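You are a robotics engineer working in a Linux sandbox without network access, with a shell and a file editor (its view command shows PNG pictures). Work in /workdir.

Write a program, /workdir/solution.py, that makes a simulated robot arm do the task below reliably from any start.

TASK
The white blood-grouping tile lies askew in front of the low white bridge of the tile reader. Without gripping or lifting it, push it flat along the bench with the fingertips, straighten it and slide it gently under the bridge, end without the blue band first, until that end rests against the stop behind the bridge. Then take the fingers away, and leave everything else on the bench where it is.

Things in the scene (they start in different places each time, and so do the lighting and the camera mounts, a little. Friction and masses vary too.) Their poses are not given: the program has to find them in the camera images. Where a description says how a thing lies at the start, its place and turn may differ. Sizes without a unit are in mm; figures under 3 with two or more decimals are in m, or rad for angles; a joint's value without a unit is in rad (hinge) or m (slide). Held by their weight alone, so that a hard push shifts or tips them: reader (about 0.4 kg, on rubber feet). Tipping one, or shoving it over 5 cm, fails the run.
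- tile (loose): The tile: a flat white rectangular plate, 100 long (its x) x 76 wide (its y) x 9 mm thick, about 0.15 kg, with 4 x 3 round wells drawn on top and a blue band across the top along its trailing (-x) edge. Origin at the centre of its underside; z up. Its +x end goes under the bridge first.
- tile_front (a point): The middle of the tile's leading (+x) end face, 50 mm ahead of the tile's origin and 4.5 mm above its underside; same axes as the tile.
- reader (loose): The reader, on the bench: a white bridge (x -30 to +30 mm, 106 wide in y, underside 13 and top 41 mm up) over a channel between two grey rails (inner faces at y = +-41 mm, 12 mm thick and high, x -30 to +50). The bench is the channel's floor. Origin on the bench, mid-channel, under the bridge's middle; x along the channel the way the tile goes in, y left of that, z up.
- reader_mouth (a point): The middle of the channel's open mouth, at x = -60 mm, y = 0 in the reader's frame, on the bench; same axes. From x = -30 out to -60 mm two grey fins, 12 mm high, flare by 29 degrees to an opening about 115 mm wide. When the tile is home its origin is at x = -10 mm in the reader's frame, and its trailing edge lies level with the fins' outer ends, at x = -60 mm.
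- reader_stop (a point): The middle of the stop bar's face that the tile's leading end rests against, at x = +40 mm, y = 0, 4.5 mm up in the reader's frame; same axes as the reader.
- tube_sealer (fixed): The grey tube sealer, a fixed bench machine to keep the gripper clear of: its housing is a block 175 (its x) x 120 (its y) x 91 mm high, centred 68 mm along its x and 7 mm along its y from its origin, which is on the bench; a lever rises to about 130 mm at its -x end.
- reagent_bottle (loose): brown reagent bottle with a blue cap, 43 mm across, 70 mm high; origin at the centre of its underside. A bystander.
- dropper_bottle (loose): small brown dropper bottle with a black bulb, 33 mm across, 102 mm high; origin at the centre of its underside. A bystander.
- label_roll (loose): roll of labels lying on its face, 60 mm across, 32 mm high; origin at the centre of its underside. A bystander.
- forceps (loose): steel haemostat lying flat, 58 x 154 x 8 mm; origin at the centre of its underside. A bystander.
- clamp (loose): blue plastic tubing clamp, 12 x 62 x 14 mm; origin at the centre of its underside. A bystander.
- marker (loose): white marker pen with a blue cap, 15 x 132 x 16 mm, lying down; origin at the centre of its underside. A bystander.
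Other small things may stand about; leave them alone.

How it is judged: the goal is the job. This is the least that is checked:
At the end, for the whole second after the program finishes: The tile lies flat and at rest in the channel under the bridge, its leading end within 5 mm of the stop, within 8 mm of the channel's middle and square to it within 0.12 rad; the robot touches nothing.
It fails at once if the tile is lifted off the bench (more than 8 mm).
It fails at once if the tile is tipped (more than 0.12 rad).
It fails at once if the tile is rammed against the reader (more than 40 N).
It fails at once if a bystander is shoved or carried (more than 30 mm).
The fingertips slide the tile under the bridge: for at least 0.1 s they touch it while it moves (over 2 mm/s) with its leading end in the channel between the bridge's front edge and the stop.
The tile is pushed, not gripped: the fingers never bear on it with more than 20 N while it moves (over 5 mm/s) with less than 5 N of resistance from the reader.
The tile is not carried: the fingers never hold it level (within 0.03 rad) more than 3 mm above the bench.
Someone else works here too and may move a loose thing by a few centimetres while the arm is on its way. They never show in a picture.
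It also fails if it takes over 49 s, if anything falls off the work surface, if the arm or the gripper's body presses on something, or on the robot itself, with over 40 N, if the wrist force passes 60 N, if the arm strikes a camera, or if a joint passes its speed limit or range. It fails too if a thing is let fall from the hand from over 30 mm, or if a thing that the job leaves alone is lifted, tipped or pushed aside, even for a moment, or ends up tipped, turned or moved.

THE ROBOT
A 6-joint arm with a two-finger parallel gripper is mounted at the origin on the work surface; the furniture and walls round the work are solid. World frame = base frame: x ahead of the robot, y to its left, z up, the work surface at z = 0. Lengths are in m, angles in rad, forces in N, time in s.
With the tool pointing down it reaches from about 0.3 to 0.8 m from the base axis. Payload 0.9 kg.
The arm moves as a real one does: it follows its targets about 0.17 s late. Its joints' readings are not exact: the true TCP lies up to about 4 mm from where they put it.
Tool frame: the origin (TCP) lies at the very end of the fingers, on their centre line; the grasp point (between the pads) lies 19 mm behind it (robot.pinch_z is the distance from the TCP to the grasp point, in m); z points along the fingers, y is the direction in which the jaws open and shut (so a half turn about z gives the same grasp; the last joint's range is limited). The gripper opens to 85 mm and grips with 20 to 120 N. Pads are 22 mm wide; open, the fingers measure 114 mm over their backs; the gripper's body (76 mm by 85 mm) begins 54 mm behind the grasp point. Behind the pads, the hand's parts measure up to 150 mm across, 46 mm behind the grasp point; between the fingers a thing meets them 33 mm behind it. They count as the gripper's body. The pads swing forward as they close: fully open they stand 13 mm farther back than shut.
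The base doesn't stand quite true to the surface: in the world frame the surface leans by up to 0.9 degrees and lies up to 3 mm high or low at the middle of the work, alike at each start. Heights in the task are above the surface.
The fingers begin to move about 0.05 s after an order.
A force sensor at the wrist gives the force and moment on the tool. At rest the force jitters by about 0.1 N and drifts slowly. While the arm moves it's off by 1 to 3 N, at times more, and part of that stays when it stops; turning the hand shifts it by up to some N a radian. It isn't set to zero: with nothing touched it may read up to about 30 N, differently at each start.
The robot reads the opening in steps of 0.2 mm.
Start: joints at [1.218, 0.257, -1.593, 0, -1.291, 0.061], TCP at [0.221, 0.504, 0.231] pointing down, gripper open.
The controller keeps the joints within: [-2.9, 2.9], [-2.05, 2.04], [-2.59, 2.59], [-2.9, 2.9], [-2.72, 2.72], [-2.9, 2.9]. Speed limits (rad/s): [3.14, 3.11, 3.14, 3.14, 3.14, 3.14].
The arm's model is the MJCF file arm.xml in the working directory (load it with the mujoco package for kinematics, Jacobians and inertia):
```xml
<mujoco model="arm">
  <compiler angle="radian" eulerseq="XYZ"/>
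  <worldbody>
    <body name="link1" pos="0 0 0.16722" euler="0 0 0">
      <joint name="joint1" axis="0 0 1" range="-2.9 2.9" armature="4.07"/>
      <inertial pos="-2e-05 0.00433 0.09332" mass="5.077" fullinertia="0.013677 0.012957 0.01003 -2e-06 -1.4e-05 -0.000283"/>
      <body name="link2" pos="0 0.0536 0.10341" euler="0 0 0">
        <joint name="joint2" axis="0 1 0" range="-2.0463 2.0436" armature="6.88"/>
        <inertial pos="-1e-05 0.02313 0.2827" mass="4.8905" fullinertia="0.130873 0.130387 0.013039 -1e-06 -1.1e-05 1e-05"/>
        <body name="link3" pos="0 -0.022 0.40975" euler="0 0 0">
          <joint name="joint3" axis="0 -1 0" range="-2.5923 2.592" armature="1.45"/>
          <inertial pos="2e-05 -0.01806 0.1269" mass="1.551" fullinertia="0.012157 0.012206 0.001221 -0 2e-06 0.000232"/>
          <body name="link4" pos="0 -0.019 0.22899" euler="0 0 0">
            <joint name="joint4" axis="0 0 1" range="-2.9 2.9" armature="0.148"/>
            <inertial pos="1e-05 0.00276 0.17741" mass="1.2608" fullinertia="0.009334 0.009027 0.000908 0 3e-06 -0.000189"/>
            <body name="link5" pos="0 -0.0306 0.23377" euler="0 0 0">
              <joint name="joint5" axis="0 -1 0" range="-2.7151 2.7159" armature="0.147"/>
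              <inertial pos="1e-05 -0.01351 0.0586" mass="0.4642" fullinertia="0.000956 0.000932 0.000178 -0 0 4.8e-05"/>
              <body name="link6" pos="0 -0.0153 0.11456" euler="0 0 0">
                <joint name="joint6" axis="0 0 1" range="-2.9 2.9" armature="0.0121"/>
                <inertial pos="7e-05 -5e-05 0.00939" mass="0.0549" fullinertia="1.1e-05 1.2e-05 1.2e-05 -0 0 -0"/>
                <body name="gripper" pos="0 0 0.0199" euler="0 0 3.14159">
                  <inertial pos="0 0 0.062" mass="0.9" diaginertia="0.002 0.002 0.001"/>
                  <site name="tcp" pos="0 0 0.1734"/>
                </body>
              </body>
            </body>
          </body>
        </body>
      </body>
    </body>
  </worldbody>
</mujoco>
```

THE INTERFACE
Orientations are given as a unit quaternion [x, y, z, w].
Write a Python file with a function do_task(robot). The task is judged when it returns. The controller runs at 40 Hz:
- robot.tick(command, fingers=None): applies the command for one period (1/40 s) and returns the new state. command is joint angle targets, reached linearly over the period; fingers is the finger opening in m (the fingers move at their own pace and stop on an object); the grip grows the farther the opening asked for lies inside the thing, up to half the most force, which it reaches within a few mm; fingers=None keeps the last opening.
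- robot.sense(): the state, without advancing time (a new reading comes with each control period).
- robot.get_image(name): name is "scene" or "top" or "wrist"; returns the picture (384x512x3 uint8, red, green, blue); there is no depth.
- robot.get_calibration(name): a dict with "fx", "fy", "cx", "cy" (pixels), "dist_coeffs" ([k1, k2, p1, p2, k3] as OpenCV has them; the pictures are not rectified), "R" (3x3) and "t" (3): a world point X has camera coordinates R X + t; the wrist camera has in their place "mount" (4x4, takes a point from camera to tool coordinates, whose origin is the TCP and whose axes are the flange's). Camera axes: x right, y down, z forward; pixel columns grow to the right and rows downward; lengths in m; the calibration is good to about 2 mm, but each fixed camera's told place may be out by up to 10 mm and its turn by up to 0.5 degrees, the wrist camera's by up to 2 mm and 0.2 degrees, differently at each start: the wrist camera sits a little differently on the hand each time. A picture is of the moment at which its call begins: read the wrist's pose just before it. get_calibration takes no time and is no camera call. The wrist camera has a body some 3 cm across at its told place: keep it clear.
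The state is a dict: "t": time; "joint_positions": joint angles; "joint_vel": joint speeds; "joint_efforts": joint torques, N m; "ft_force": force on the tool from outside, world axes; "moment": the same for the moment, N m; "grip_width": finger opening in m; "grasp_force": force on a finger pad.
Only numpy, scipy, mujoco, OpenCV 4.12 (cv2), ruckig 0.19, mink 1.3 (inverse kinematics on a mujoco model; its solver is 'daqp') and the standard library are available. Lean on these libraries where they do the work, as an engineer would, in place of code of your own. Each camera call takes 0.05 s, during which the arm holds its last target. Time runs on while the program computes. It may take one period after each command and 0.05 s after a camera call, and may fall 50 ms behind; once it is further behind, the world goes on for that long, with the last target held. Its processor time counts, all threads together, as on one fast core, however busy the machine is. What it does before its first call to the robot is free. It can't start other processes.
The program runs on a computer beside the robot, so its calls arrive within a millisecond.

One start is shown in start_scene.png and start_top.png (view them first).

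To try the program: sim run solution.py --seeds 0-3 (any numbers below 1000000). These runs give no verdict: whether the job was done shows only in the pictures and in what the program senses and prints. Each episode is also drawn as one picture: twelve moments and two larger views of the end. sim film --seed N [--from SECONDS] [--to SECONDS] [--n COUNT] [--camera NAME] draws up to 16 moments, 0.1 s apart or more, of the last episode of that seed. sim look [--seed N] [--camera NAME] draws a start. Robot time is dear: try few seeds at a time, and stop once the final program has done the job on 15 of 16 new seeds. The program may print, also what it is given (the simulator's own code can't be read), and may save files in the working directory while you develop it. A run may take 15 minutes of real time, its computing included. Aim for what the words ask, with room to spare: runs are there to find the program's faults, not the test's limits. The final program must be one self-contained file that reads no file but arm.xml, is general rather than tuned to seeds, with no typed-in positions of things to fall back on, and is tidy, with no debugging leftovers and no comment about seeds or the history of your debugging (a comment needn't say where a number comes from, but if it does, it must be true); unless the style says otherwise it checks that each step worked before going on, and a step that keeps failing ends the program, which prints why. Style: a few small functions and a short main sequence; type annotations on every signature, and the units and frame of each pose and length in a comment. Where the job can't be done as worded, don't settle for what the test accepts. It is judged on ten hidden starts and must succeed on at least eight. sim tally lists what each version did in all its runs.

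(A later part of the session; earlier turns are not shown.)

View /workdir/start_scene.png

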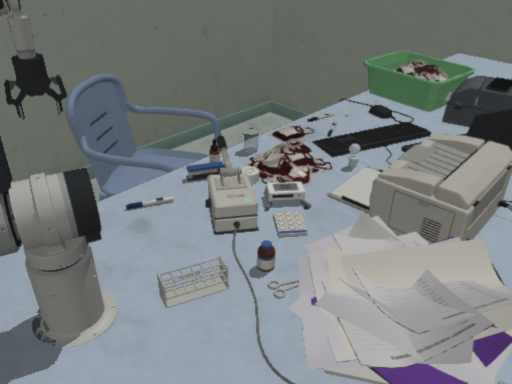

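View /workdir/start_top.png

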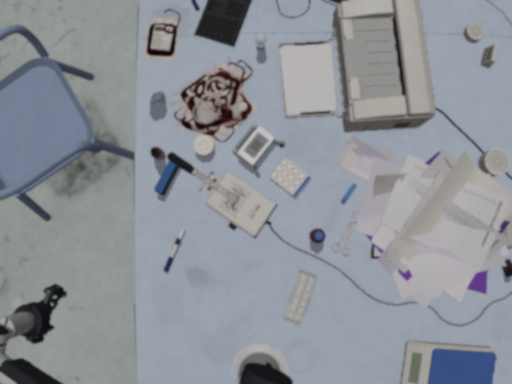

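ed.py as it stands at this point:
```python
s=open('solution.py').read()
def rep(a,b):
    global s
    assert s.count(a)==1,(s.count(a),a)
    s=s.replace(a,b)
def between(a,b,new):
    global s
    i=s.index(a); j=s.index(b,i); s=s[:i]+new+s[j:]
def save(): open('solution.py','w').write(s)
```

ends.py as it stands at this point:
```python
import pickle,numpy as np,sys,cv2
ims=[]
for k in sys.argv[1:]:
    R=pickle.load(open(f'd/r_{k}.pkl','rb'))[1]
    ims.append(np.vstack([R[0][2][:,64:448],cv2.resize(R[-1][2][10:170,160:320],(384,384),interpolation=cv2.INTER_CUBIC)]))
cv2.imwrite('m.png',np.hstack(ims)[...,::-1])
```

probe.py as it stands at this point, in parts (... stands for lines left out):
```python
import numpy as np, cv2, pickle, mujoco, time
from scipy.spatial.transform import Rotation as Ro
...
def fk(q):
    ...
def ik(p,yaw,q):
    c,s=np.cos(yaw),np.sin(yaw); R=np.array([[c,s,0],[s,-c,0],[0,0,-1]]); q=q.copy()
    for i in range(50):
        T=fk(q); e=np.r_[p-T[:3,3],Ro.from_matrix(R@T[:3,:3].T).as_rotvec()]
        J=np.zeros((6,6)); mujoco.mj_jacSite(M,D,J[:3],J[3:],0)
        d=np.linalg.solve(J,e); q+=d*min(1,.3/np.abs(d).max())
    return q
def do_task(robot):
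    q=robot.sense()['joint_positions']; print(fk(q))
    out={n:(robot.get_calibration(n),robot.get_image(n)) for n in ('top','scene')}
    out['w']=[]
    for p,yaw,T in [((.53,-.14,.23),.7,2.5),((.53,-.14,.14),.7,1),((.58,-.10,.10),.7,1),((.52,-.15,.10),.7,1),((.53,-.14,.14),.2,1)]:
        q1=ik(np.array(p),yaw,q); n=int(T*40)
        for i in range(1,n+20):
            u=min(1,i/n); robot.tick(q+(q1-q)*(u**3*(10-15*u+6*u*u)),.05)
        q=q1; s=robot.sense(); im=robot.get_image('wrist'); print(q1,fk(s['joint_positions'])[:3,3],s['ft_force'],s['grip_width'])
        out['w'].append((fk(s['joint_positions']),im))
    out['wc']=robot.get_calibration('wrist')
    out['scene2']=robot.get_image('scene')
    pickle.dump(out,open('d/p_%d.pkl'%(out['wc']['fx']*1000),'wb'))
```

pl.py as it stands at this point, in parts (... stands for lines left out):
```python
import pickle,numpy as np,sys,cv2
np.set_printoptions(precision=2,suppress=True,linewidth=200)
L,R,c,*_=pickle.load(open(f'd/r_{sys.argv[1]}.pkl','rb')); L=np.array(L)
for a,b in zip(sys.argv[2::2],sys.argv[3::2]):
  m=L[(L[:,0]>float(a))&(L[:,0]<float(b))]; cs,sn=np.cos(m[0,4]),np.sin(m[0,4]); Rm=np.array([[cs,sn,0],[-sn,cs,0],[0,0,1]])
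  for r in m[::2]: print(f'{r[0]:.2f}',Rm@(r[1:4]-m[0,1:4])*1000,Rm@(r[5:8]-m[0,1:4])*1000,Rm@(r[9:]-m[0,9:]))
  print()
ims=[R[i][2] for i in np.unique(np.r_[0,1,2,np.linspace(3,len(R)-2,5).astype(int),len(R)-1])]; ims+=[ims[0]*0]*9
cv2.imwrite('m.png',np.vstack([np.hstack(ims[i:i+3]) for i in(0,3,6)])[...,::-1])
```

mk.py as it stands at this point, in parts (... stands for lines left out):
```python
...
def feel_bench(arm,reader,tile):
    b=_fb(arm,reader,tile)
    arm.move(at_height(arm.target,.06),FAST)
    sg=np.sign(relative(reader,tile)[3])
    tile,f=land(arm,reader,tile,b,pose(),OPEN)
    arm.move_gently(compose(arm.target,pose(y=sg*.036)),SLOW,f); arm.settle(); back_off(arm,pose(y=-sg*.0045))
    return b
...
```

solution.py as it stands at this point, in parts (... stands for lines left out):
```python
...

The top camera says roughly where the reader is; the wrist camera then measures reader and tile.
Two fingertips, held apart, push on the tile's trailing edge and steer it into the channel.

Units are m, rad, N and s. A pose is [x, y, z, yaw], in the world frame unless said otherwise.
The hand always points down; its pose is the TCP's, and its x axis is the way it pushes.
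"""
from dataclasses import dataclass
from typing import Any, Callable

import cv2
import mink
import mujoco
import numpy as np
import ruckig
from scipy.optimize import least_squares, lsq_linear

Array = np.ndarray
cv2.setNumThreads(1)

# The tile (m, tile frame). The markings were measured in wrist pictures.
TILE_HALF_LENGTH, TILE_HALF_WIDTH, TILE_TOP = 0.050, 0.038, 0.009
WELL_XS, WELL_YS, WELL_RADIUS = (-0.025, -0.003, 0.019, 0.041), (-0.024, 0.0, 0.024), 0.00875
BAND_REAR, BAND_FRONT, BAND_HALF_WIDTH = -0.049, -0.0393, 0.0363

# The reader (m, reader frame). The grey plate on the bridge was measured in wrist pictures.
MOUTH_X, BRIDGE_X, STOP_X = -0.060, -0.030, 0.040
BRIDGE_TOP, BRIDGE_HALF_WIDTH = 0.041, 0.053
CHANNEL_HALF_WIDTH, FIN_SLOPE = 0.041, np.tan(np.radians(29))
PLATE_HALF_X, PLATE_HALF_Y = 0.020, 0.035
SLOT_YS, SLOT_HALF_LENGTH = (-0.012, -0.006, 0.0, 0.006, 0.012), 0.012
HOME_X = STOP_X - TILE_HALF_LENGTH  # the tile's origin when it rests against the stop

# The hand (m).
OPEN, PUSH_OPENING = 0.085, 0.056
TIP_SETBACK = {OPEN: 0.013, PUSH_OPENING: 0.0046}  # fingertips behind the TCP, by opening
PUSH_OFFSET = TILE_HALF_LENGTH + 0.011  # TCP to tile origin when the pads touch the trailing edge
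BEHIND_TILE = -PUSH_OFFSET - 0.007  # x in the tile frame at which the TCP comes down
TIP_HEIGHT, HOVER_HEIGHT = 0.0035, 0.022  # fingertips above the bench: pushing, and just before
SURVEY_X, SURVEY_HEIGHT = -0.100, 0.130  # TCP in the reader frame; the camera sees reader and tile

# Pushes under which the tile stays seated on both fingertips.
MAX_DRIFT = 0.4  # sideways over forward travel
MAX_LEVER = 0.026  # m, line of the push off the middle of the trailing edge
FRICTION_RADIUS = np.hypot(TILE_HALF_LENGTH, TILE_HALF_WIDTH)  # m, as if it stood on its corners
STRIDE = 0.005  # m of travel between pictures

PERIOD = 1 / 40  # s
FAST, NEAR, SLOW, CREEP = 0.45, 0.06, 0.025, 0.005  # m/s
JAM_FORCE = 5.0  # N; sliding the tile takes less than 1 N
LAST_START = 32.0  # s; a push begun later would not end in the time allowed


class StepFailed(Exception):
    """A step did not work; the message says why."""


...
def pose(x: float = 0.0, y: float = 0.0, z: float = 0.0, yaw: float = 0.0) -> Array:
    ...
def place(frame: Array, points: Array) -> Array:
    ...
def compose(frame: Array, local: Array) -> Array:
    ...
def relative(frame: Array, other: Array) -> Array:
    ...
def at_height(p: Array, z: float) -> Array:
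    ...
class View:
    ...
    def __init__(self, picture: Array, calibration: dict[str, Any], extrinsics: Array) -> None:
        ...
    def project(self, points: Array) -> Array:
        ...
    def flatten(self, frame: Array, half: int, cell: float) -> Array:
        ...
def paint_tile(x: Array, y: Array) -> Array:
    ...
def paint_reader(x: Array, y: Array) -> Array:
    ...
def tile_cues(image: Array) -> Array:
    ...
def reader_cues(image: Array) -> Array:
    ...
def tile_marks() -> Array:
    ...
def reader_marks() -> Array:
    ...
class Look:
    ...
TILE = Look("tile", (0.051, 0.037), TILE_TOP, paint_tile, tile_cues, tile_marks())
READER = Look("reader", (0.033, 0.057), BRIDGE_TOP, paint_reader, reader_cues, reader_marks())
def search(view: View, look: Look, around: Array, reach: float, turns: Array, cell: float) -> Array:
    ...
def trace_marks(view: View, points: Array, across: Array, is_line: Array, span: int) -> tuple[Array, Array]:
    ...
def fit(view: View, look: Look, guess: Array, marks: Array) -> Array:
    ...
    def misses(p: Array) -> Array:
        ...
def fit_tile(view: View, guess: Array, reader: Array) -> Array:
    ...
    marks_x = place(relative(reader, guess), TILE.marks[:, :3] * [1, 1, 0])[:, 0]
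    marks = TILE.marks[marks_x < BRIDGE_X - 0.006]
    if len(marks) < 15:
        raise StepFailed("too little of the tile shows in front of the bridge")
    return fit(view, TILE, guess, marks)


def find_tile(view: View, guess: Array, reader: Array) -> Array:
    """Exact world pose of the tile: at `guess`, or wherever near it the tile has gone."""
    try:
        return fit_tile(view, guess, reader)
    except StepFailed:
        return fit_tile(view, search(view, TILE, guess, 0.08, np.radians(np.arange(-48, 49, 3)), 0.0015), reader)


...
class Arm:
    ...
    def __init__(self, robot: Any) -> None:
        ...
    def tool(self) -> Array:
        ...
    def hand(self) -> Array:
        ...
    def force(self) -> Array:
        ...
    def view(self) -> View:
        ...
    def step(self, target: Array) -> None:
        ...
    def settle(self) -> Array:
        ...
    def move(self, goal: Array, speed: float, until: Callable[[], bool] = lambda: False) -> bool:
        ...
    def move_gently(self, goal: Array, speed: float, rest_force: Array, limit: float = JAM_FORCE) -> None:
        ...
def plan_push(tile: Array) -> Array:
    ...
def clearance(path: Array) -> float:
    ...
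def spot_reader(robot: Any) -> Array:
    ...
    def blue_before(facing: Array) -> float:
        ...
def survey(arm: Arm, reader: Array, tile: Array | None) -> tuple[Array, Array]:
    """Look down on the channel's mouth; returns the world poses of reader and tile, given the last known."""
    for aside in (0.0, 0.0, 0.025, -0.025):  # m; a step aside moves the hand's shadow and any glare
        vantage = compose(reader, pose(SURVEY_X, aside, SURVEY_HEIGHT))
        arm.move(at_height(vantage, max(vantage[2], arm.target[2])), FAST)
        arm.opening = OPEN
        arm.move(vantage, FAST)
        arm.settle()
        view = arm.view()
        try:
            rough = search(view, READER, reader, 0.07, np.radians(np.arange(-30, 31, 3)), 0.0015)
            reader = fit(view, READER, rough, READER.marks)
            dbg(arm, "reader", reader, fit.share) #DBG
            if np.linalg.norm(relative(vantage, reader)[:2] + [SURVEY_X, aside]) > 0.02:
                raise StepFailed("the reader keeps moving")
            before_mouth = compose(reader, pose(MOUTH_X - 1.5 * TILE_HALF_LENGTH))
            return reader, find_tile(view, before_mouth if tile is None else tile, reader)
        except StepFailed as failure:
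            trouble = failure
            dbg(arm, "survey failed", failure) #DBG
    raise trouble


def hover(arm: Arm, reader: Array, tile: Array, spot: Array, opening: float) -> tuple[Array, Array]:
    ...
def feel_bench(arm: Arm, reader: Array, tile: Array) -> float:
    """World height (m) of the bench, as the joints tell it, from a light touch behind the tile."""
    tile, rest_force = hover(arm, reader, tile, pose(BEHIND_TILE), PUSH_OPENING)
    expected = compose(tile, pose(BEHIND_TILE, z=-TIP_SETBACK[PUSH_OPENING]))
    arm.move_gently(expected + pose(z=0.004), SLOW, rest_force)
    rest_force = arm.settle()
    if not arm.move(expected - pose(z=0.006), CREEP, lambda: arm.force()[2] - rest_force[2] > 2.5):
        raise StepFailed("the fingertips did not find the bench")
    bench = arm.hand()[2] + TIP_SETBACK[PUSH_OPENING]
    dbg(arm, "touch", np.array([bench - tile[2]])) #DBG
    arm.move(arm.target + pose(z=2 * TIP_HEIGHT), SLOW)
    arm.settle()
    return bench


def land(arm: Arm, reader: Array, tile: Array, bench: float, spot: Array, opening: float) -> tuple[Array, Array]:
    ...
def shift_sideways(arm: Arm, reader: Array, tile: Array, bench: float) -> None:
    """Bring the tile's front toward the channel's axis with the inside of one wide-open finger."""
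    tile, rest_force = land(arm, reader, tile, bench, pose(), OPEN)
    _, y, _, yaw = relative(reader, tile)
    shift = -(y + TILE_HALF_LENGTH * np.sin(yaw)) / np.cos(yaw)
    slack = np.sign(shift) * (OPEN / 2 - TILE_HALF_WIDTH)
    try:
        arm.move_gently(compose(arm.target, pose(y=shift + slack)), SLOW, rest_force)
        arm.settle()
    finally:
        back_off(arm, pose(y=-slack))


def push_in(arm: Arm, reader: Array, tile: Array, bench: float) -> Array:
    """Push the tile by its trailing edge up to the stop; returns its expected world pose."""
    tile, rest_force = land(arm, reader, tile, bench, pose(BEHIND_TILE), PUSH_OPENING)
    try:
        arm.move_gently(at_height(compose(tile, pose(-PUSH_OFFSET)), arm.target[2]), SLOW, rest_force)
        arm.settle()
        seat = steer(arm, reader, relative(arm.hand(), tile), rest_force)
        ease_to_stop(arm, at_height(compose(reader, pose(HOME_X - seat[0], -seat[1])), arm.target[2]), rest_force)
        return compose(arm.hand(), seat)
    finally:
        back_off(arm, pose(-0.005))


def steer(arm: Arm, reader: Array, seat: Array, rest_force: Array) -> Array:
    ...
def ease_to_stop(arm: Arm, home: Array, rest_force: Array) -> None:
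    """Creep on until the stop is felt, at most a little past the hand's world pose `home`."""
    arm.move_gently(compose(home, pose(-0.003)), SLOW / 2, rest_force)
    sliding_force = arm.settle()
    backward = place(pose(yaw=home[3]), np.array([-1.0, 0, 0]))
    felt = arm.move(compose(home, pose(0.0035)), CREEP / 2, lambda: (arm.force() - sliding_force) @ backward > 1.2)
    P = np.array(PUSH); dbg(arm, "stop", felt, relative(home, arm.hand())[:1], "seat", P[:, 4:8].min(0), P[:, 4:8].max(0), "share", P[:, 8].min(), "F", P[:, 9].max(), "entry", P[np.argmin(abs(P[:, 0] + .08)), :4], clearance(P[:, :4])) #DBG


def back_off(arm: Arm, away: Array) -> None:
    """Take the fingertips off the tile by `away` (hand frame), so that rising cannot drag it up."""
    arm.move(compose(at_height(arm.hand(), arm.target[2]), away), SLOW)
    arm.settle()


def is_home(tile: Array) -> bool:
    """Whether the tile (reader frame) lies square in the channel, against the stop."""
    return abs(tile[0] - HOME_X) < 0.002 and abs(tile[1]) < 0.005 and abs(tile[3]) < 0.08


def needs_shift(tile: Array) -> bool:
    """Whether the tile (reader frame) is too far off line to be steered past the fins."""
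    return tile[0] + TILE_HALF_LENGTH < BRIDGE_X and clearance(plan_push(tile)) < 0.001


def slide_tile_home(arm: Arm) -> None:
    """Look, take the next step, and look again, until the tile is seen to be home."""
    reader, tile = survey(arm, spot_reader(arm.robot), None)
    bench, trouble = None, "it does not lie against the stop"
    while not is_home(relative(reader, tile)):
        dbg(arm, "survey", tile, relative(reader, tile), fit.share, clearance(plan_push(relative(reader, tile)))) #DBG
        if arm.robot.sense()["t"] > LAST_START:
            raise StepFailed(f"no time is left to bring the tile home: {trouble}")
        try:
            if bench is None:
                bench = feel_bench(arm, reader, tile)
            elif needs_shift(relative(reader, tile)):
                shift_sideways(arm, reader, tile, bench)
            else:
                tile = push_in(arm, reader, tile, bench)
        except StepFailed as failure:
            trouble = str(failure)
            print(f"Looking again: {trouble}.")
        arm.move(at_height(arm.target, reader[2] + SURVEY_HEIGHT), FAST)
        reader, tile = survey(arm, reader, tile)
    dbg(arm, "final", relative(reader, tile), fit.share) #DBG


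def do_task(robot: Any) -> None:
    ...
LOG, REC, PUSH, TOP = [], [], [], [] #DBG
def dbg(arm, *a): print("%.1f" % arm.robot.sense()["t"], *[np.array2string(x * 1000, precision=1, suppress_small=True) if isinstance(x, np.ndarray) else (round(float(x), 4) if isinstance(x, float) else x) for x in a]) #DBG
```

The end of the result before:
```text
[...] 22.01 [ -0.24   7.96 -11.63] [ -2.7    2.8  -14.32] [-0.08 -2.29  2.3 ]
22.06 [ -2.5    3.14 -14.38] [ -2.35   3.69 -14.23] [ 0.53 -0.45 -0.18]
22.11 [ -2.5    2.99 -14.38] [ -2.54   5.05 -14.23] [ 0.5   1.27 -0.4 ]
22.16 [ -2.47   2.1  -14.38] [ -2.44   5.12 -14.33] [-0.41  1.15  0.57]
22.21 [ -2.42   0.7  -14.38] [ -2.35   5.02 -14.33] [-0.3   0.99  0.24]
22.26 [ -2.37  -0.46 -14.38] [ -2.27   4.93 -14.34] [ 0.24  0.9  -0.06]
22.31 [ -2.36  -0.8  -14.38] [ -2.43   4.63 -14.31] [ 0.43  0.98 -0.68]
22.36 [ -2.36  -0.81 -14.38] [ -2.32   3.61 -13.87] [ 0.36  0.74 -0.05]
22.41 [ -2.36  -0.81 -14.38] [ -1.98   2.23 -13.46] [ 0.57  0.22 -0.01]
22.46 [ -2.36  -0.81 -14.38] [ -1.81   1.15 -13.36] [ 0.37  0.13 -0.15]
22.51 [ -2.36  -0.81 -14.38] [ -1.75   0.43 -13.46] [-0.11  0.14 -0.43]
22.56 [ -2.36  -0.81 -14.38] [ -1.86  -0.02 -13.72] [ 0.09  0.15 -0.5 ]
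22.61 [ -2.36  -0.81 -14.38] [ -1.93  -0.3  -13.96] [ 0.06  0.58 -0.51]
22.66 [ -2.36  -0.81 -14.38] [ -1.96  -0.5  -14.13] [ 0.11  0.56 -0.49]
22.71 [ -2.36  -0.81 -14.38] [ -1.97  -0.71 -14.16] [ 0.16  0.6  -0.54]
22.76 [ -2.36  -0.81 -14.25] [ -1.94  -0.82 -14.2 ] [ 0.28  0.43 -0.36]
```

```bash
cd /workdir; python - <<'E'
import pickle,numpy as np
np.set_printoptions(precision=1,suppress=True,linewidth=220)
for k in('0.0133','0.0060','0.0146','0.0158'):
    L=np.array(pickle.load(open(f'd/r_{k}.pkl','rb'))[0]); m=L[(L[:,0]>10.2)&(L[:,0]<20)&(L[:,7]<.006)]
    print(k,(m[::5,7]-np.median(m[:,3]))*1000)
E
cat > jt.py <<'E'
exec(open('solution.py').read()) if False else None
E
python - <<'E'
s=open('/workdir/solution.py').read()
open('/workdir/jt.py','w').write(s+'''
def do_task(robot):
    arm=Arm(robot); Q=[]; tick=arm.step
    def step(t):
        tick(t); s=robot.sense(); Q.append(np.r_[s['t'],arm.asked.q,s['joint_positions'],s['joint_efforts'],t,arm.hand()])
    arm.step=step
    arm.move(pose(.57,-.13,.23,.43),FAST); arm.move(pose(.57,-.13,.15,.43),FAST); arm.settle()
    for d in(pose(z=-.015),pose(y=.02),pose(y=-.02),pose(z=-.01),pose(.02),pose(-.02)):
        arm.move(compose(arm.target,d),SLOW); arm.settle()
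    np.save('d/q.npy',Q)
''')
E
sim run jt.py --seeds 5; python - <<'E'
import numpy as np
np.set_printoptions(precision=1,suppress=True,linewidth=220)
Q=np.load('/workdir/d/q.npy'); Q=Q[Q[:,0]>3.3]
for r in Q[::3]: print(f'{r[0]:.2f}',(r[1:7]-Q[0,1:7])[[0,1,2,4,5]]*1000,(r[7:13]-Q[0,1:7])[[0,1,2,4,5]]*1000,r[13:16],(r[25]-r[21]).round(4)*1000)
E
```

```text
0.0133 [-2.7 -1.4 -0.7 -0.5 -0.3 -0.4  0.6  1.6  1.7  0.8  0.3  0.2  0.1  0.  -0.   0.   0.   0.  -0.  -0.  -0.   0.   0.   0.   0.  -0.  -0.   0.   0.  -0.  -0.   0.   0.   0.   0.   0.  -0.   0.   0.   0.  -0.  -0.  -0.
  0.  -0.  -0.  -0.  -0.  -0.  -0.  -0.  -0.  -0.  -0.  -0.   0.1 -0.   0.  -0.  -0.  -0.  -1.5 -1.4 -0.6 -0.2 -0.   1.7]
0.0060 [-3.3 -2.3 -1.2 -0.7 -0.4 -0.3 -0.1  1.7  1.6  0.7  0.3  0.2  0.1 -0.  -0.  -0.   0.   0.  -0.   0.   0.   0.   0.  -0.  -0.  -0.   0.  -0.   0.  -0.  -0.  -0.  -0.   0.  -0.   0.   0.   0.   0.  -0.   0.  -0.1 -0.
 -0.  -0.1 -0.  -0.   0.   0.   0.   0.   0.  -0.  -0.   0.1  0.   0.   0.   0.  -0.   0.  -1.3 -1.4 -0.5 -0.2 -0.   1.8]
0.0146 [-0.4 -0.3  0.9  2.1  1.1  0.4  0.2  0.1 -0.  -0.1 -0.   0.   0.   0.  -0.1 -0.  -0.   0.  -0.  -0.   0.   0.   0.  -0.  -0.   0.   0.   0.   0.   0.   0.  -0.  -0.  -0.  -0.1 -0.1 -0.  -0.1 -0.  -0.  -0.   0.  -0.
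  0.   0.  -0.   0.  -0.  -0.   0.  -0.   0.   0.   0.  -0.5 -1.7 -0.9 -0.3 -0.1  0.1  2.8]
0.0158 [-1.9 -1.6 -0.6  0.4  0.6  0.3 -0.1 -0.1  1.6  0.9  0.2  0.  -0.  -0.   0.   0.   0.  -0.  -0.  -0.  -0.   0.   0.  -0.  -0.  -0.  -0.   0.  -0.   0.   0.  -0.  -0.1 -0.1 -0.1 -0.1 -0.  -0.  -0.   0.   0.   0.   0.
  0.   0.   0.   0.   0.   0.   0.   0.  -0.   0.   0.  -1.2 -0.5]
seed 5: ran (10.72 s)
  peaks (forces smoothed over 0.04 s; joint_speed as a share of its limit): {'wrist_N': 1.01, 'joint_speed': 0.37}
seed 5 drawn, picture: /workdir/pics/film_11_5.png
1 run
3.33 [0. 0. 0. 0. 0.] [ 0.1 -0.5  0.3 -0.2 -0. ] [ -4.8 -14.5   7.8] 0.4
3.40 [ 0.   0.4 -0.4  0.8  0. ] [-0.1 -0.3  0.2 -0.1 -0. ] [ -4.8 -14.4   7.8] 0.7
3.48 [ 0.   2.1 -2.1  4.2  0. ] [ 0.  -0.1 -0.   0.3  0. ] [ -4.8 -13.6   7.6] 2.2
3.55 [ 0.   4.  -3.9  8.   0. ] [ 0.   0.6 -0.7  1.9  0. ] [ -4.9 -13.2   7.5] 3.3
3.62 [ 0.   6.  -5.7 11.7  0. ] [ 0.   2.1 -2.1  4.5  0. ] [ -4.9 -13.7   7.6] 3.8
3.70 [ 0.   7.9 -7.5 15.4  0. ] [ 0.1  3.9 -3.7  7.7 -0. ] [ -4.9 -14.1   7.7] 3.9
3.77 [ 0.   9.8 -9.3 19.1  0. ] [ 0.   5.8 -5.5 11.2  0. ] [ -4.9 -14.3   7.7] 4.0
3.85 [  0.   11.8 -11.   22.8   0. ] [ 0.1  7.7 -7.3 14.9 -0. ] [ -4.9 -14.4   7.7] 4.0
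3.92 [  0.   13.8 -12.7  26.5   0. ] [-0.   9.6 -9.  18.5 -0. ] [ -4.9 -14.4   7.7] 4.0
4.00 [  0.   15.3 -14.1  29.4   0. ] [  0.   11.5 -10.8  22.2   0. ] [ -4.9 -14.5   7.7] 3.6
4.08 [  0.   15.5 -14.2  29.7   0. ] [  0.   13.4 -12.4  25.5  -0. ] [ -4.9 -15.4   7.9] 2.0
4.15 [  0.   15.5 -14.2  29.7   0. ] [  0.   14.6 -13.4  27.7   0. ] [ -4.9 -15.7   7.9] 0.9
4.22 [  0.   15.5 -14.2  29.7   0. ] [ -0.   15.2 -13.8  28.7  -0. ] [ -4.9 -15.3   7.8] 0.3
4.30 [  0.   15.5 -14.3  29.7   0. ] [ -0.1  15.3 -14.1  29.3   0. ] [ -4.9 -14.8   7.7] 0.1
4.38 [  1.4  14.1 -16.1  30.2   1.4] [  0.   15.3 -14.1  29.5   0. ] [ -4.4 -15.3   7.5] 0.2
4.45 [  4.3  11.4 -19.9  31.3   4.3] [  0.   15.3 -14.8  29.9   0. ] [ -1.  -19.6   7.1] -0.2
4.53 [  7.3   8.7 -23.7  32.4   7.3] [ -0.   15.3 -16.8  30.5   1. ] [  4.8 -27.5   7.2] -1.0
4.60 [ 10.2   6.  -27.5  33.5  10.2] [  0.7  15.3 -19.9  31.3   3.6] [  7.2 -37.4   7.4] -2.3
4.67 [ 13.2   3.2 -31.3  34.6  13.2] [  3.3  13.9 -23.5  32.3   6.3] [  6.3 -38.4   7.8] -2.9
4.75 [ 16.2   0.5 -35.1  35.6  16.2] [  7.1  10.3 -27.2  33.3   9.4] [  5.6 -36.    7.6] -2.4
4.83 [ 19.2  -2.2 -38.8  36.7  19.2] [ 11.    6.2 -30.7  34.4  12.4] [  5.3 -34.5   7.4] -1.5
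4.90 [ 22.2  -4.9 -42.5  37.7  22.2] [ 14.6   2.4 -34.4  35.4  15.4] [  5.2 -34.1   7.4] -0.8
4.97 [ 25.2  -7.5 -46.2  38.7  25.2] [ 18.2  -1.  -38.1  36.5  18.5] [  5.2 -34.3   7.5] -0.4
5.05 [ 28.1 -10.  -49.7  39.7  28.1] [ 21.4  -3.9 -41.9  37.5  21.6] [  5.3 -34.4   7.5] -0.3
5.12 [ 28.9 -10.8 -50.7  40.   28.9] [ 24.5  -6.7 -45.5  38.5  24.4] [  4.8 -33.7   7.7] -0.2
5.20 [ 28.9 -10.8 -50.7  40.   28.9] [ 26.9  -8.9 -48.2  39.2  26.5] [  4.2 -32.9   7.9] -0.0
5.28 [ 28.9 -10.8 -50.7  40.   28.9] [ 28.2 -10.1 -49.5  39.6  27.7] [  4.5 -33.2   7.7] 0.1
5.35 [ 28.9 -10.8 -50.7  40.   28.9] [ 28.7 -10.5 -50.2  39.8  28.4] [  4.9 -33.8   7.6] 0.0
5.42 [ 28.2 -10.2 -49.9  39.7  28.2] [ 28.7 -10.6 -50.5  39.9  28.6] [  5.  -34.    7.7] -0.0
5.50 [ 25.4  -7.7 -46.6  38.8  25.4] [ 28.7 -10.5 -50.5  39.9  28.6] [  2.7 -31.4   8.9] -0.1
5.58 [ 22.4  -5.1 -42.9  37.8  22.4] [ 28.7 -10.5 -50.5  39.9  28.6] [ -2.5 -24.9  12.8] -0.1
5.65 [ 19.4  -2.4 -39.1  36.7  19.4] [ 28.4 -10.5 -50.3  39.9  26.1] [ -6.9 -15.5  17.6] 0.0
5.72 [ 16.4   0.3 -35.4  35.7  16.4] [ 26.3 -10.  -47.3  39.9  23.3] [ -6.2 -10.4  16.7] 1.0
5.80 [ 13.4   3.  -31.6  34.6  13.4] [ 22.8  -7.2 -42.4  39.8  20.3] [ -5.4 -12.   16.1] 1.4
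5.88 [ 10.5   5.7 -27.9  33.6  10.5] [ 19.   -3.2 -37.8  38.2  17.3] [ -5.  -13.8  16.2] 1.1
5.95 [  7.5   8.5 -24.   32.5   7.5] [ 15.1   0.7 -33.5  36.5  14.2] [ -4.9 -14.5  16.4] 0.6
6.03 [  4.6  11.2 -20.2  31.4   4.6] [ 11.6   4.3 -29.4  34.9  11.2] [ -4.9 -14.5  16.4] 0.2
6.10 [  1.6  13.9 -16.4  30.3   1.6] [  8.3   7.4 -25.3  33.5   8.2] [ -4.9 -14.4  16.4] 0.1
6.17 [  0.   15.4 -14.3  29.7   0. ] [  5.2  10.4 -21.3  32.2   5.2] [ -4.7 -14.7  16.2] 0.0
6.25 [  0.   15.5 -14.2  29.7   0. ] [  2.6  12.9 -17.9  31.2   2.8] [ -4.  -15.8  15.9] -0.0
6.33 [  0.   15.5 -14.2  29.7   0. ] [  1.   14.4 -16.   30.5   1.4] [ -4.1 -15.8  16. ] -0.1
6.40 [  0.   15.5 -14.2  29.7   0. ] [  0.4  15.  -15.1  30.1   0.7] [ -4.5 -15.2  16.2] -0.1
6.47 [  0.   15.6 -14.3  29.9   0. ] [  0.2  15.2 -14.7  29.9   0.3] [ -4.7 -14.8  16.2] 0.1
6.55 [  0.   17.1 -15.6  32.7   0. ] [  0.2  15.3 -14.5  29.9   0.2] [ -4.8 -14.1  16.1] 1.5
6.62 [  0.   19.1 -17.3  36.4   0. ] [  0.2  15.8 -14.5  29.9   0.1] [ -4.9 -13.4  14.7] 3.1
6.70 [  0.   21.1 -18.9  40.1   0. ] [  0.2  17.1 -14.5  30.    0.1] [ -5.  -13.7  12.4] 4.2
6.78 [  0.   23.2 -20.6  43.8   0. ] [  0.2  18.8 -14.5  33.3   0. ] [ -5.1 -14.3   9.2] 5.0
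6.85 [  0.   25.2 -22.2  47.4   0. ] [  0.2  20.9 -14.8  37.7  -0. ] [ -5.2 -14.4   6.6] 5.6
6.92 [  0.   26.3 -23.   49.3   0. ] [  0.2  22.9 -16.8  41.7  -0.1] [ -5.3 -14.7   7.4] 4.6
7.00 [  0.   26.3 -23.   49.4   0. ] [  0.1  24.7 -19.4  45.1  -0. ] [ -5.4 -15.9   7.9] 2.4
7.08 [  0.   26.3 -23.   49.4   0. ] [  0.2  25.9 -20.9  47.   -0. ] [ -5.5 -16.    7.9] 1.1
7.15 [  0.   26.3 -23.   49.4   0. ] [  0.1  26.2 -21.8  48.1   0. ] [ -5.6 -15.4   7.7] 0.6
7.22 [  0.   26.3 -23.   49.4   0. ] [  0.1  26.2 -22.2  48.7  -0.1] [ -5.3 -15.    7.6] 0.4
7.30 [  0.4  27.1 -21.9  49.1   0.4] [ -0.1  26.3 -22.5  49.   -0. ] [ -4.7 -14.7   7.6] 0.3
7.38 [  2.3  30.4 -17.3  47.7   2.3] [ -0.1  26.4 -22.5  48.9   0. ] [ -3.4 -12.9   9.3] 0.2
7.45 [  4.2  34.  -12.2  46.2   4.2] [ -0.1  27.7 -22.5  49.    0. ] [  0.2 -12.7  14.5] -0.5
7.53 [ 6.2 37.6 -7.1 44.7  6.2] [ -0.2  30.4 -21.4  49.    1.4] [  5.  -14.   17.8] -1.7
7.60 [ 8.1 41.2 -2.  43.1  8.1] [  0.4  33.8 -16.4  49.    3.3] [  6.7 -14.8  16.6] -1.6
7.67 [10.1 44.8  3.2 41.6 10.1] [  2.5  37.3 -10.2  47.8   5.4] [  6.  -14.8  16.1] -1.1
7.75 [12.  48.4  8.4 40.  12. ] [ 5.2 40.8 -4.3 45.3  7.4] [  5.4 -14.8  16.2] -0.7
7.83 [13.9 52.  13.6 38.5 13.9] [ 8.  44.3  1.3 43.2  9.4] [  5.2 -14.9  16.3] -0.5
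7.90 [15.8 55.7 18.8 36.9 15.8] [10.7 47.9  6.8 41.3 11.5] [  5.1 -15.1  16.3] -0.4
7.97 [17.7 59.3 24.  35.3 17.7] [13.  51.5 12.3 39.5 13.4] [  5.1 -15.2  16.3] -0.2
8.05 [18.7 61.3 26.9 34.4 18.7] [15.2 55.  17.6 37.7 15.3] [  5.  -15.7  16.1] -0.1
8.12 [18.7 61.3 27.  34.4 18.7] [16.9 58.3 22.1 36.3 16.9] [  4.6 -17.2  15.7] -0.2
8.20 [18.7 61.3 27.  34.4 18.7] [18.  60.2 24.7 35.4 17.8] [  4.7 -17.3  15.9] -0.3
8.28 [18.7 61.3 27.  34.4 18.7] [18.5 60.9 25.9 34.9 18.3] [  4.9 -16.5  16.1] -0.2
8.35 [18.7 61.3 26.9 34.4 18.7] [18.6 61.  26.4 34.7 18.5] [  5.1 -16.   16.2] -0.1
8.43 [17.8 59.6 24.4 35.2 17.8] [18.6 61.1 26.6 34.5 18.6] [  4.9 -16.6  16. ] -0.0
8.50 [16.  56.  19.2 36.7 16. ] [18.6 61.1 26.6 34.5 18.6] [  2.8 -22.2  12.8] -0.0
8.57 [14.1 52.3 14.  38.3 14.1] [18.6 61.  26.6 34.6 18.6] [ -1.  -32.6   6.6] 0.0
8.65 [12.2 48.7  8.8 39.9 12.2] [18.7 60.6 23.8 34.5 16.9] [ -5.8 -40.3   6.6] -0.9
8.72 [10.2 45.1  3.6 41.5 10.2] [17.8 57.6 17.7 34.9 14.9] [ -6.2 -39.    7.7] -1.6
8.80 [ 8.3 41.5 -1.5 43.   8.3] [15.5 52.8 11.6 37.3 13. ] [ -5.4 -36.7   7.6] -1.3
8.88 [ 6.3 37.9 -6.7 44.5  6.3] [12.8 47.8  5.9 39.6 10.9] [ -5.  -35.6   7.4] -0.7
8.95 [  4.4  34.3 -11.8  46.1   4.4] [10.  43.3  0.3 41.5  8.9] [ -4.8 -35.4   7.4] -0.3
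9.03 [  2.4  30.7 -16.9  47.6   2.4] [ 7.5 39.1 -5.1 43.4  6.9] [ -4.8 -35.5   7.4] -0.1
9.10 [  0.6  27.4 -21.6  49.    0.6] [  5.1  35.3 -10.5  45.2   4.9] [ -4.9 -35.6   7.4] -0.0
9.18 [  0.   26.3 -23.   49.4   0. ] [  3.   31.6 -15.5  46.8   3. ] [ -4.6 -34.7   7.8] 0.0
9.25 [  0.   26.3 -23.   49.4   0. ] [  1.4  28.7 -19.4  47.9   1.6] [ -4.2 -33.6   8. ] 0.1
9.32 [  0.   26.3 -23.   49.4   0. ] [  0.5  27.3 -21.3  48.6   0.8] [ -4.4 -34.    7.8] 0.2
9.40 [  0.   26.3 -23.   49.4   0. ] [  0.2  26.8 -22.2  49.    0.4] [ -4.7 -34.7   7.6] 0.1
```

```bash
cd /workdir; python - <<'E'
from ed import *
rep("FAST, NEAR, SLOW, CREEP = 0.45, 0.06, 0.025, 0.005  # m/s","FAST, NEAR, SLOW, CREEP = 0.45, 0.06, 0.025, 0.005  # m/s\nTAKE_UP = 0.008  # m/s; setting off faster lets the fingertips dip while a reversing joint sticks")
rep("= 0.0035, 0.022","= 0.004, 0.022")
rep('''        arm.move_gently(compose(arm.target, pose(y=shift + slack)), SLOW, rest_force)
''','''        arm.move_gently(compose(arm.target, pose(y=slack)), TAKE_UP, rest_force)
        arm.move_gently(compose(arm.target, pose(y=shift)), SLOW, rest_force)
''')
rep("arm.target[2]), SLOW, rest_force)\n        arm.settle()","arm.target[2]), TAKE_UP, rest_force)\n        arm.settle()")
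rep("away), SLOW)","away), TAKE_UP)")
rep("LAST_START = 32.0  # s; a push begun later would not end in the time allowed","LAST_START = 37.0  # s; even a short push begun later would not end in the time allowed")
save()
E
sed -i 's/arm.move_gently(compose(arm.target,pose(y=sg\*.036)),SLOW,f)/arm.move(compose(arm.target,pose(y=sg*.005)),TAKE_UP); arm.move(compose(arm.target,pose(y=sg*.031)),SLOW)/' mk.py; python mk.py; sim run test_shift.py --seeds 5,7
```

```text
seed 5: ran (43.68 s, 0.57 s of it while the program computed)
  peaks (forces smoothed over 0.04 s; joint_speed as a share of its limit): {'wrist_N': 6.53, 'joint_speed': 0.37}
  printed:
    3.5 reader [669.3 -40.5   3.1 749. ] 0.9802
    3.7 survey [ 567.5 -144.8    4.3  471.2] [-145.6   -7.1    1.2 -277.8] 0.9153 0.0027
    6.2 hover [-0.2  0.3 -1.1  4.3] 0.9661
    8.2 touch [0.3]
    12.3 hover [-0.1  0.1 -1.3  1.6] 0.9096
    18.5 reader [669.3 -40.4   2.5 746.6] 0.9703
    18.7 survey [ 581.5 -172.8    4.7  465.9] [-154.3  -37.6    2.2 -280.8] 0.9153 -0.027
    21.1 hover [-0.2 -0.1 -1.1  1.6] 0.8927
    28.2 reader [669.3 -40.4   2.7 745.7] 0.9703
    28.3 survey [ 558.1 -125.4    3.8  463.7] [-139.3   13.     1.1 -282. ] 0.9209 0.003
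    30.9 hover [-0.   0.4 -0.8  3.9] 0.9492
    39.7 stop True [1.5] seat [63.   0.1 -0.1 -4.5] [63.1  0.3  0.3 -1.8] share 0.9365 F 1.622 entry [-82.    0.6   0.5 -15.2] 0.0028
    42.3 reader [669.5 -40.2   2.2 746. ] 0.9802
    42.3 final [-10.1  -0.1  -3.1  -0.1] 1.0
    The tile rests against the stop.
    0.0120
seed 7: ran (43.69 s, 0.57 s of it while the program computed)
  peaks (forces smoothed over 0.04 s; joint_speed as a share of its limit): {'wrist_N': 6.64, 'joint_speed': 0.37}
  printed:
    3.5 reader [648.1 -42.2   3.3 739.7] 1.0
    3.7 survey [ 535.5 -127.7    6.2  928.7] [-140.8   12.7    2.9  189. ] 0.9153 0.0028
    6.2 hover [-0.5  1.2 -2.3  1.9] 0.9435
    8.4 touch [-0.5]
    12.4 hover [ 0.1  0.7 -1.6 -0.7] 0.9153
    18.6 reader [648.1 -42.2   3.5 738.8] 0.9901
    18.7 survey [ 510.  -108.6    5.9  926.5] [-146.8   43.9    2.3  187.7] 0.9266 -0.0288
    21.2 hover [ 0.4  1.  -1.9  0.9] 0.9153
    28.1 reader [648.2 -42.1   3.1 738.3] 0.9703
    28.2 survey [ 552.5 -141.5    6.5  925.5] [-137.6   -9.1    3.4  187.2] 0.904 0.003
    30.8 hover [-0.5  1.  -2.2  2.6] 0.9492
    39.7 stop True [1.6] seat [61.5  0.   1.1 -0.9] [61.6  0.1  1.6  2.1] share 0.9407 F 1.0578 entry [-77.6  -0.2   1.    5.5] 0.0029
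    42.3 reader [648.  -42.4   3.4 738.1] 0.9901
    42.3 final [-9.8  0.1 -2.9 -1. ] 0.9792
    The tile rests against the stop.
    -0.0134
seed 5 drawn, picture: /workdir/pics/film_13_5.png
seed 7 drawn, picture: /workdir/pics/film_13_7.png
2 run
```

```bash
cd /workdir; cp solution.py dev.py; python - <<'E'
from ed import *
import ed
ed.s=''.join(l for l in ed.s.splitlines(True) if '#DBG' not in l)
rep("-0.0393, 0.0363","-0.0393, 0.036")
between("def find_tile","# ------",'''def find_tile(view: View, guess: Array | None, reader: Array) -> Array:
    """Exact world pose of the tile: at `guess` if it fits there, else anywhere before or in the channel."""
    if guess is not None:
        with suppress(StepFailed):
            return fit_tile(view, guess, reader)
    around = compose(reader, pose(MOUTH_X - TILE_HALF_LENGTH))
    return fit_tile(view, search(view, TILE, around, 0.11, np.radians(np.arange(-45, 46, 3)), 0.0015), reader)


''')
rep("from dataclasses","from contextlib import suppress\nfrom dataclasses")
between("            rough = search(view, READER","        except StepFailed as failure:\n            trouble = failure",'''            reader = search(view, READER, reader, 0.07, np.radians(np.arange(-30, 31, 3)), 0.0015)
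            if np.linalg.norm(relative(vantage, reader)[:2] + [SURVEY_X, aside]) > 0.02:
                raise StepFailed("the reader is not where it was last seen")
            reader = fit(view, READER, reader, READER.marks)
            return reader, find_tile(view, tile, reader)
''')
rep("    arm.move(compose(home, pose(0.0035))","    arm.move(compose(home, pose(0.0035))") if False else None
rep('''    felt = arm.move(compose(home, pose(0.0035)), CREEP / 2, lambda: (arm.force() - sliding_force) @ backward > 1.2)
''','''    if not arm.move(compose(home, pose(0.0035)), CREEP / 2, lambda: (arm.force() - sliding_force) @ backward > STOP_FORCE):
        raise StepFailed("the stop was not felt")
''')
rep("rest_force[2] > 2.5)","rest_force[2] > TOUCH_FORCE)")
rep("JAM_FORCE = 5.0  # N; sliding the tile takes less than 1 N","STOP_FORCE, TOUCH_FORCE, JAM_FORCE = 1.2, 2.5, 5.0  # N of change: the stop, the bench, something in the way\nMAX_FAILURES = 3")
rep("return abs(tile[0] - HOME_X) < 0.002 and","return -0.003 < HOME_X - tile[0] < 0.0015 and")
ed.s=ed.s[:ed.s.index("def slide_tile_home")]+'''def describe(tile: Array) -> str:
    """The tile's pose (reader frame) in words."""
    return f"{1000 * (HOME_X - tile[0]):.1f} mm from the stop, {1000 * tile[1]:.1f} mm off the axis, turned {tile[3]:.3f} rad"


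def slide_tile_home(arm: Arm) -> None:
    """Look, take the next step, and look again, until the tile is seen to be home."""
    reader, tile = survey(arm, spot_reader(arm.robot), None)
    bench, failures = None, 0
    while not is_home(local := relative(reader, tile)):
        print(f"The tile lies {describe(local)}.")
        if failures == MAX_FAILURES:
            raise StepFailed(f"{failures} tries failed")
        if arm.robot.sense()["t"] > LAST_START:
            raise StepFailed("no time is left for another push")
        try:
            if bench is None:
                bench = feel_bench(arm, reader, tile)
            elif needs_shift(local):
                shift_sideways(arm, reader, tile, bench)
            else:
                tile = push_in(arm, reader, tile, bench)
        except StepFailed as failure:
            failures += 1
            print(f"Step failed: {failure}.")
        arm.move(at_height(arm.target, reader[2] + SURVEY_HEIGHT), FAST)
        reader, tile = survey(arm, reader, tile)
    print(f"The tile is home: {describe(local)}.")


def do_task(robot: Any) -> None:
    try:
        slide_tile_home(Arm(robot))
    except StepFailed as failure:
        print(f"Stopped: {failure}.")
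'''
save()
E
cat > t5.py <<'E'
from solution import *
import pickle,glob,time
np.set_printoptions(precision=1,suppress=True)
for f in glob.glob('d/r_*'):
    L,R,c,*_=pickle.load(open(f,'rb'))
    rd=None
    for t,E,im in R:
        C=np.linalg.inv(np.vstack([E,[0,0,0,1]]))
        if C[2,3]<.25: continue
        v=View(im,c,E); T=C@np.linalg.inv(c['mount']); h=pose(*T[:2,3],0,np.arctan2(T[1,0],T[0,0]))
        try:
            r=fit(v,READER,search(v,READER,compose(h,pose(.13,-.02,0,.1)),.07,np.radians(np.arange(-30,31,3)),.0015),READER.marks)
            t0=time.time(); print(f,round(t),relative(r,find_tile(v,None,r))*1000,round(time.time()-t0,2))
        except StepFailed as e: print(f,t,'FAIL',e)
E
python t5.py; sed -n '225,460p' solution.py
```

```text
d/r_0.0060.pkl 4 [-145.1   -5.     2.6 -209.5] 0.27
d/r_0.0060.pkl 21 [-9.9  0.2 -0.7  0.3] 0.26
d/r_0.0206.pkl 3 [-136.     6.7    2.4 -272.7] 0.23
d/r_0.0206.pkl 18 [-144.5  -23.5    2.8 -275.7] 0.27
d/r_0.0206.pkl 25 [-144.   -21.9    2.4 -278.7] 0.27
d/r_0.0206.pkl 34 [-133.5   12.2    2.3 -280.5] 0.26
d/r_0.0120.pkl 4 [-145.6   -7.2    1.4 -276.7] 0.28
d/r_0.0120.pkl 18 [-154.4  -37.8    2.4 -279.4] 0.27
d/r_0.0120.pkl 28 [-139.3   13.1    1.1 -282.5] 0.29
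d/r_0.0120.pkl 42 [-10.   -0.1  -1.5  -0.1] 0.26
d/r_0.0158.pkl 3 [-132.2   14.     2.6  137.1] 0.24
d/r_0.0158.pkl 20 [-10.    0.3  -2.   -6.1] 0.22
d/r_0.0146.pkl 4 [-135.9   -7.1    0.5 -199.8] 0.21
d/r_0.0146.pkl 20 [-9.5 -0.1  0.4 -1.7] 0.21
d/r_0.0133.pkl 4 [-141.3   -5.3    3.2  -56.8] 0.21
d/r_0.0133.pkl 21 [-9.4 -0.   1.6  4.2] 0.2
d/r_-0.0134.pkl 4 [-140.8   12.8    3.   188.7] 0.23
d/r_-0.0134.pkl 19 [-147.    43.9    2.5  187.7] 0.21
d/r_-0.0134.pkl 28 [-137.7   -8.8    3.4  185. ] 0.26
d/r_-0.0134.pkl 42 [-9.6  0.1 -1.1  2.8] 0.23
def fit_tile(view: View, guess: Array, reader: Array) -> Array:
    """Exact world pose of the tile, from those of its marks that the bridge does not hide."""
    marks_x = place(relative(reader, guess), TILE.marks[:, :3] * [1, 1, 0])[:, 0]
    marks = TILE.marks[marks_x < BRIDGE_X - 0.006]
    if len(marks) < 15:
        raise StepFailed("too little of the tile shows in front of the bridge")
    return fit(view, TILE, guess, marks)


def find_tile(view: View, guess: Array | None, reader: Array) -> Array:
    """Exact world pose of the tile: at `guess` if it fits there, else anywhere before or in the channel."""
    if guess is not None:
        with suppress(StepFailed):
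            return fit_tile(view, guess, reader)
    around = compose(reader, pose(MOUTH_X - TILE_HALF_LENGTH))
    return fit_tile(view, search(view, TILE, around, 0.11, np.radians(np.arange(-45, 46, 3)), 0.0015), reader)


# ---------------------------------------------------------------- the arm

class Arm:
    """Straight moves of the downward hand. `target` is the world pose last asked for."""

    def __init__(self, robot: Any) -> None:
        self.robot = robot
        model = mujoco.MjModel.from_xml_path("arm.xml")
        self.sensed, self.asked = mink.Configuration(model), mink.Configuration(model)
        self.task = mink.FrameTask("tcp", "site", position_cost=1.0, orientation_cost=0.3)
        self.limits = [mink.ConfigurationLimit(model)]
        self.opening = OPEN
        self.target = self.hand()
        self.asked.update(self.sensed.q)

    def tool(self) -> Array:
        """4x4 tool-to-world transform, as the joints read."""
        self.sensed.update(self.robot.sense()["joint_positions"])
        return self.sensed.get_transform_frame_to_world("tcp", "site").as_matrix()

    def hand(self) -> Array:
        """World pose of the hand, as the joints read."""
        tool = self.tool()
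        return np.append(tool[:3, 3], np.arctan2(tool[1, 0], tool[0, 0]))

    def force(self) -> Array:
        """Force on the tool (N, world axes), with the sensor's offset in it."""
        return np.array(self.robot.sense()["ft_force"])

    def view(self) -> View:
        calibration = self.robot.get_calibration("wrist")
        extrinsics = np.linalg.inv(self.tool() @ calibration["mount"])[:3]
        picture = self.robot.get_image("wrist")
        return View(picture, calibration, extrinsics)

    def step(self, target: Array) -> None:
        """Ask for the world pose `target` for one control period."""
        down = mink.SO3.from_rpy_radians(np.pi, 0.0, target[3])
        self.task.set_target(mink.SE3.from_rotation_and_translation(down, target[:3]))
        for _ in range(2):
            velocity = mink.solve_ik(self.asked, [self.task], PERIOD, "daqp", damping=1e-6, limits=self.limits)
            self.asked.integrate_inplace(velocity, PERIOD)
        if np.linalg.norm(self.task.compute_error(self.asked)) > 0.003:
            raise StepFailed("the work lies out of the arm's reach")
        self.target = target
        self.robot.tick(self.asked.q, self.opening)

    def settle(self) -> Array:
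        """Let the arm, whose joints stick when they reverse, catch up with its target.
        Returns the force it then feels (N, world axes)."""
        forces, errors = [], []
        while len(errors) < 6 or (max(errors[-5:]) > 0.0008 and len(errors) < 40):
            self.step(self.target)
            forces.append(self.force())
            errors.append(np.linalg.norm(self.hand()[:3] - self.target[:3]))
        return np.mean(forces[-4:], axis=0)

    def move(self, goal: Array, speed: float, until: Callable[[], bool] = lambda: False) -> bool:
        """Go straight to the world pose `goal`. Stops and returns True if `until` comes true on the way."""
        plan, path = ruckig.InputParameter(4), ruckig.Trajectory(4)
        plan.current_position = self.target
        plan.target_position = np.append(goal[:3], self.target[3] + relative(self.target, goal)[3])
        plan.max_velocity, plan.max_acceleration, plan.max_jerk = [speed] * 3 + [1.2], [0.9] * 3 + [4.0], [6.0] * 3 + [30.0]
        plan.synchronization = ruckig.Synchronization.Phase
        ruckig.Ruckig(4).calculate(plan, path)
        for t in np.arange(PERIOD, path.duration + PERIOD, PERIOD):
            self.step(np.array(path.at_time(min(t, path.duration))[0]))
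            if until():
                self.step(self.hand())  # the target runs ahead of the arm: take it back
                return True
        return False

    def move_gently(self, goal: Array, speed: float, rest_force: Array, limit: float = JAM_FORCE) -> None:
        """Like `move`, but gives up once the force is `limit` N away from `rest_force`."""
        if self.move(goal, speed, lambda: np.linalg.norm(self.force() - rest_force) > limit):
            raise StepFailed("the hand met resistance")


# ---------------------------------------------------------------- steering

def plan_push(tile: Array) -> Array:
    """Poses of the tile (reader frame), a stride apart, that line it up with the channel from `tile`.

    Each stride has a drift and a lever; by quasi-static sliding these set how the tile turns.
    """
    n = max(round((HOME_X - tile[0]) / STRIDE), 1)
    total = np.tril(np.ones((n, n))) * STRIDE
    drift, lever = np.hstack([MAX_DRIFT * np.eye(n), np.zeros((n, n))]), np.hstack([np.zeros((n, n)), MAX_LEVER * np.eye(n)])
    curvature = -(TILE_HALF_LENGTH * drift + lever) / FRICTION_RADIUS ** 2
    # y and yaw after each stride are affine in the drifts and levers, each scaled to -1..1.
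    x = tile[0] + total.sum(axis=1)
    yaw_gain = total @ curvature
    y_free, y_gain = tile[1] + (x - tile[0]) * tile[3], total @ (drift + yaw_gain - curvature * STRIDE / 2)
    weight = np.interp(x + TILE_HALF_LENGTH, [MOUTH_X, BRIDGE_X - 0.005], [0.0, 1.0]) ** 2 / 0.001
    rows, wanted = [np.eye(2 * n)], [np.zeros(2 * n)]
    for ahead, share in ((TILE_HALF_LENGTH, 1.0), (0.0, 0.3)):  # keep the front, and less so the middle, on the axis
        rows.append(share * weight[:, None] * (y_gain + ahead * yaw_gain))
        wanted.append(-share * weight * (y_free + ahead * tile[3]))
    controls = lsq_linear(np.vstack(rows), np.concatenate(wanted), bounds=(-1, 1), method="bvls").x
    return np.column_stack([x, y_free + y_gain @ controls, np.full(n, tile[2]), tile[3] + yaw_gain @ controls])


def clearance(path: Array) -> float:
    """Least gap (m) between the tile's leading corners and the fins or rails along `path` (reader frame)."""
    front = np.array([[TILE_HALF_LENGTH, side * TILE_HALF_WIDTH, 0] for side in (-1, 1)])
    x, y, _ = np.vstack([place(p, front) for p in path]).T
    gaps = CHANNEL_HALF_WIDTH + FIN_SLOPE * np.maximum(BRIDGE_X - x, 0) - abs(y)
    return float(gaps[x > MOUTH_X].min())


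# ---------------------------------------------------------------- the steps

def spot_reader(robot: Any) -> Array:
    """Rough world pose of the reader, searched for in the top picture over the arm's reach ahead."""
    c = robot.get_calibration("top")
    view = View(robot.get_image("top"), c, np.column_stack([c["R"], c["t"]]))
    reader = search(view, READER, pose(x=0.5), 0.35, np.radians(np.arange(-90, 90, 5)), 0.003)

    def blue_before(facing: Array) -> float:
        ground = view.flatten(compose(facing, pose(MOUTH_X - 2.5 * TILE_HALF_LENGTH, z=TILE_TOP)), 20, 0.003)
        return float(np.percentile(ground[..., 2] - ground[..., 0], 99.5))

    # The bridge looks the same from behind; its front is the side with the tile's blue band.
    return max(reader, reader + pose(yaw=np.pi), key=blue_before)


def survey(arm: Arm, reader: Array, tile: Array | None) -> tuple[Array, Array]:
    """Look down on the channel's mouth; returns the world poses of reader and tile, given the last known."""
    for aside in (0.0, 0.0, 0.025, -0.025):  # m; a step aside moves the hand's shadow and any glare
        vantage = compose(reader, pose(SURVEY_X, aside, SURVEY_HEIGHT))
        arm.move(at_height(vantage, max(vantage[2], arm.target[2])), FAST)
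        arm.opening = OPEN
        arm.move(vantage, FAST)
        arm.settle()
        view = arm.view()
        try:
            reader = search(view, READER, reader, 0.07, np.radians(np.arange(-30, 31, 3)), 0.0015)
            if np.linalg.norm(relative(vantage, reader)[:2] + [SURVEY_X, aside]) > 0.02:
                raise StepFailed("the reader is not where it was last seen")
            reader = fit(view, READER, reader, READER.marks)
            return reader, find_tile(view, tile, reader)
        except StepFailed as failure:
            trouble = failure
    raise trouble


def hover(arm: Arm, reader: Array, tile: Array, spot: Array, opening: float) -> tuple[Array, Array]:
    """Bring the fingertips down to just over `spot` (tile frame) and check that the tile is still there.
    Returns the tile's world pose and the force felt at rest (N, world axes)."""
    arm.opening = opening
    over_spot = compose(tile, spot + pose(z=HOVER_HEIGHT - TIP_SETBACK[opening]))
    rest_force = arm.force()
    arm.move(at_height(over_spot, arm.target[2]), FAST)
    arm.move(over_spot + pose(z=0.025), FAST)
    arm.move_gently(over_spot, NEAR, rest_force, limit=2 * JAM_FORCE)
    rest_force = arm.settle()
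    seen = fit_tile(arm.view(), tile, reader)
    if np.linalg.norm(seen[:2] - tile[:2]) > 0.004:
        raise StepFailed("the tile was moved while the hand came down")
    return seen, rest_force


def feel_bench(arm: Arm, reader: Array, tile: Array) -> float:
    """World height (m) of the bench, as the joints tell it, from a light touch behind the tile."""
    tile, rest_force = hover(arm, reader, tile, pose(BEHIND_TILE), PUSH_OPENING)
    expected = compose(tile, pose(BEHIND_TILE, z=-TIP_SETBACK[PUSH_OPENING]))
    arm.move_gently(expected + pose(z=0.004), SLOW, rest_force)
    rest_force = arm.settle()
    if not arm.move(expected - pose(z=0.006), CREEP, lambda: arm.force()[2] - rest_force[2] > TOUCH_FORCE):
        raise StepFailed("the fingertips did not find the bench")
    bench = arm.hand()[2] + TIP_SETBACK[PUSH_OPENING]
    arm.move(arm.target + pose(z=2 * TIP_HEIGHT), SLOW)
    arm.settle()
    return bench


def land(arm: Arm, reader: Array, tile: Array, bench: float, spot: Array, opening: float) -> tuple[Array, Array]:
    """Lower the fingertips to pushing height at `spot` (tile frame), over a bench at world height `bench`.
    Returns the tile's world pose and the force felt at rest (N, world axes)."""
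    tile, rest_force = hover(arm, reader, tile, spot, opening)
    arm.move_gently(at_height(compose(tile, spot), bench + TIP_HEIGHT - TIP_SETBACK[opening]), SLOW, rest_force)
    return tile, arm.settle()


def shift_sideways(arm: Arm, reader: Array, tile: Array, bench: float) -> None:
    """Bring the tile's front toward the channel's axis with the inside of one wide-open finger."""
    tile, rest_force = land(arm, reader, tile, bench, pose(), OPEN)
    _, y, _, yaw = relative(reader, tile)
    shift = -(y + TILE_HALF_LENGTH * np.sin(yaw)) / np.cos(yaw)
    slack = np.sign(shift) * (OPEN / 2 - TILE_HALF_WIDTH)
    try:
        arm.move_gently(compose(arm.target, pose(y=slack)), TAKE_UP, rest_force)
        arm.move_gently(compose(arm.target, pose(y=shift)), SLOW, rest_force)
        arm.settle()
    finally:
        back_off(arm, pose(y=-slack))


def push_in(arm: Arm, reader: Array, tile: Array, bench: float) -> Array:
    """Push the tile by its trailing edge up to the stop; returns its expected world pose."""
    tile, rest_force = land(arm, reader, tile, bench, pose(BEHIND_TILE), PUSH_OPENING)
    try:
        arm.move_gently(at_height(compose(tile, pose(-PUSH_OFFSET)), arm.target[2]), TAKE_UP, rest_force)
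        arm.settle()
        seat = steer(arm, reader, relative(arm.hand(), tile), rest_force)
        ease_to_stop(arm, at_height(compose(reader, pose(HOME_X - seat[0], -seat[1])), arm.target[2]), rest_force)
        return compose(arm.hand(), seat)
    finally:
        back_off(arm, pose(-0.005))


def steer(arm: Arm, reader: Array, seat: Array, rest_force: Array) -> Array:
    """Push stride by stride, planning anew after each picture, until the tile is nearly home.
    `seat` is the tile's pose in the hand's frame; its last measured value is returned."""
    while True:
        # Plan from where the tile will be, square on the fingertips, once the arm has caught up.
        offset = pose(*seat[:3])
        local = relative(reader, compose(arm.target, offset))
```

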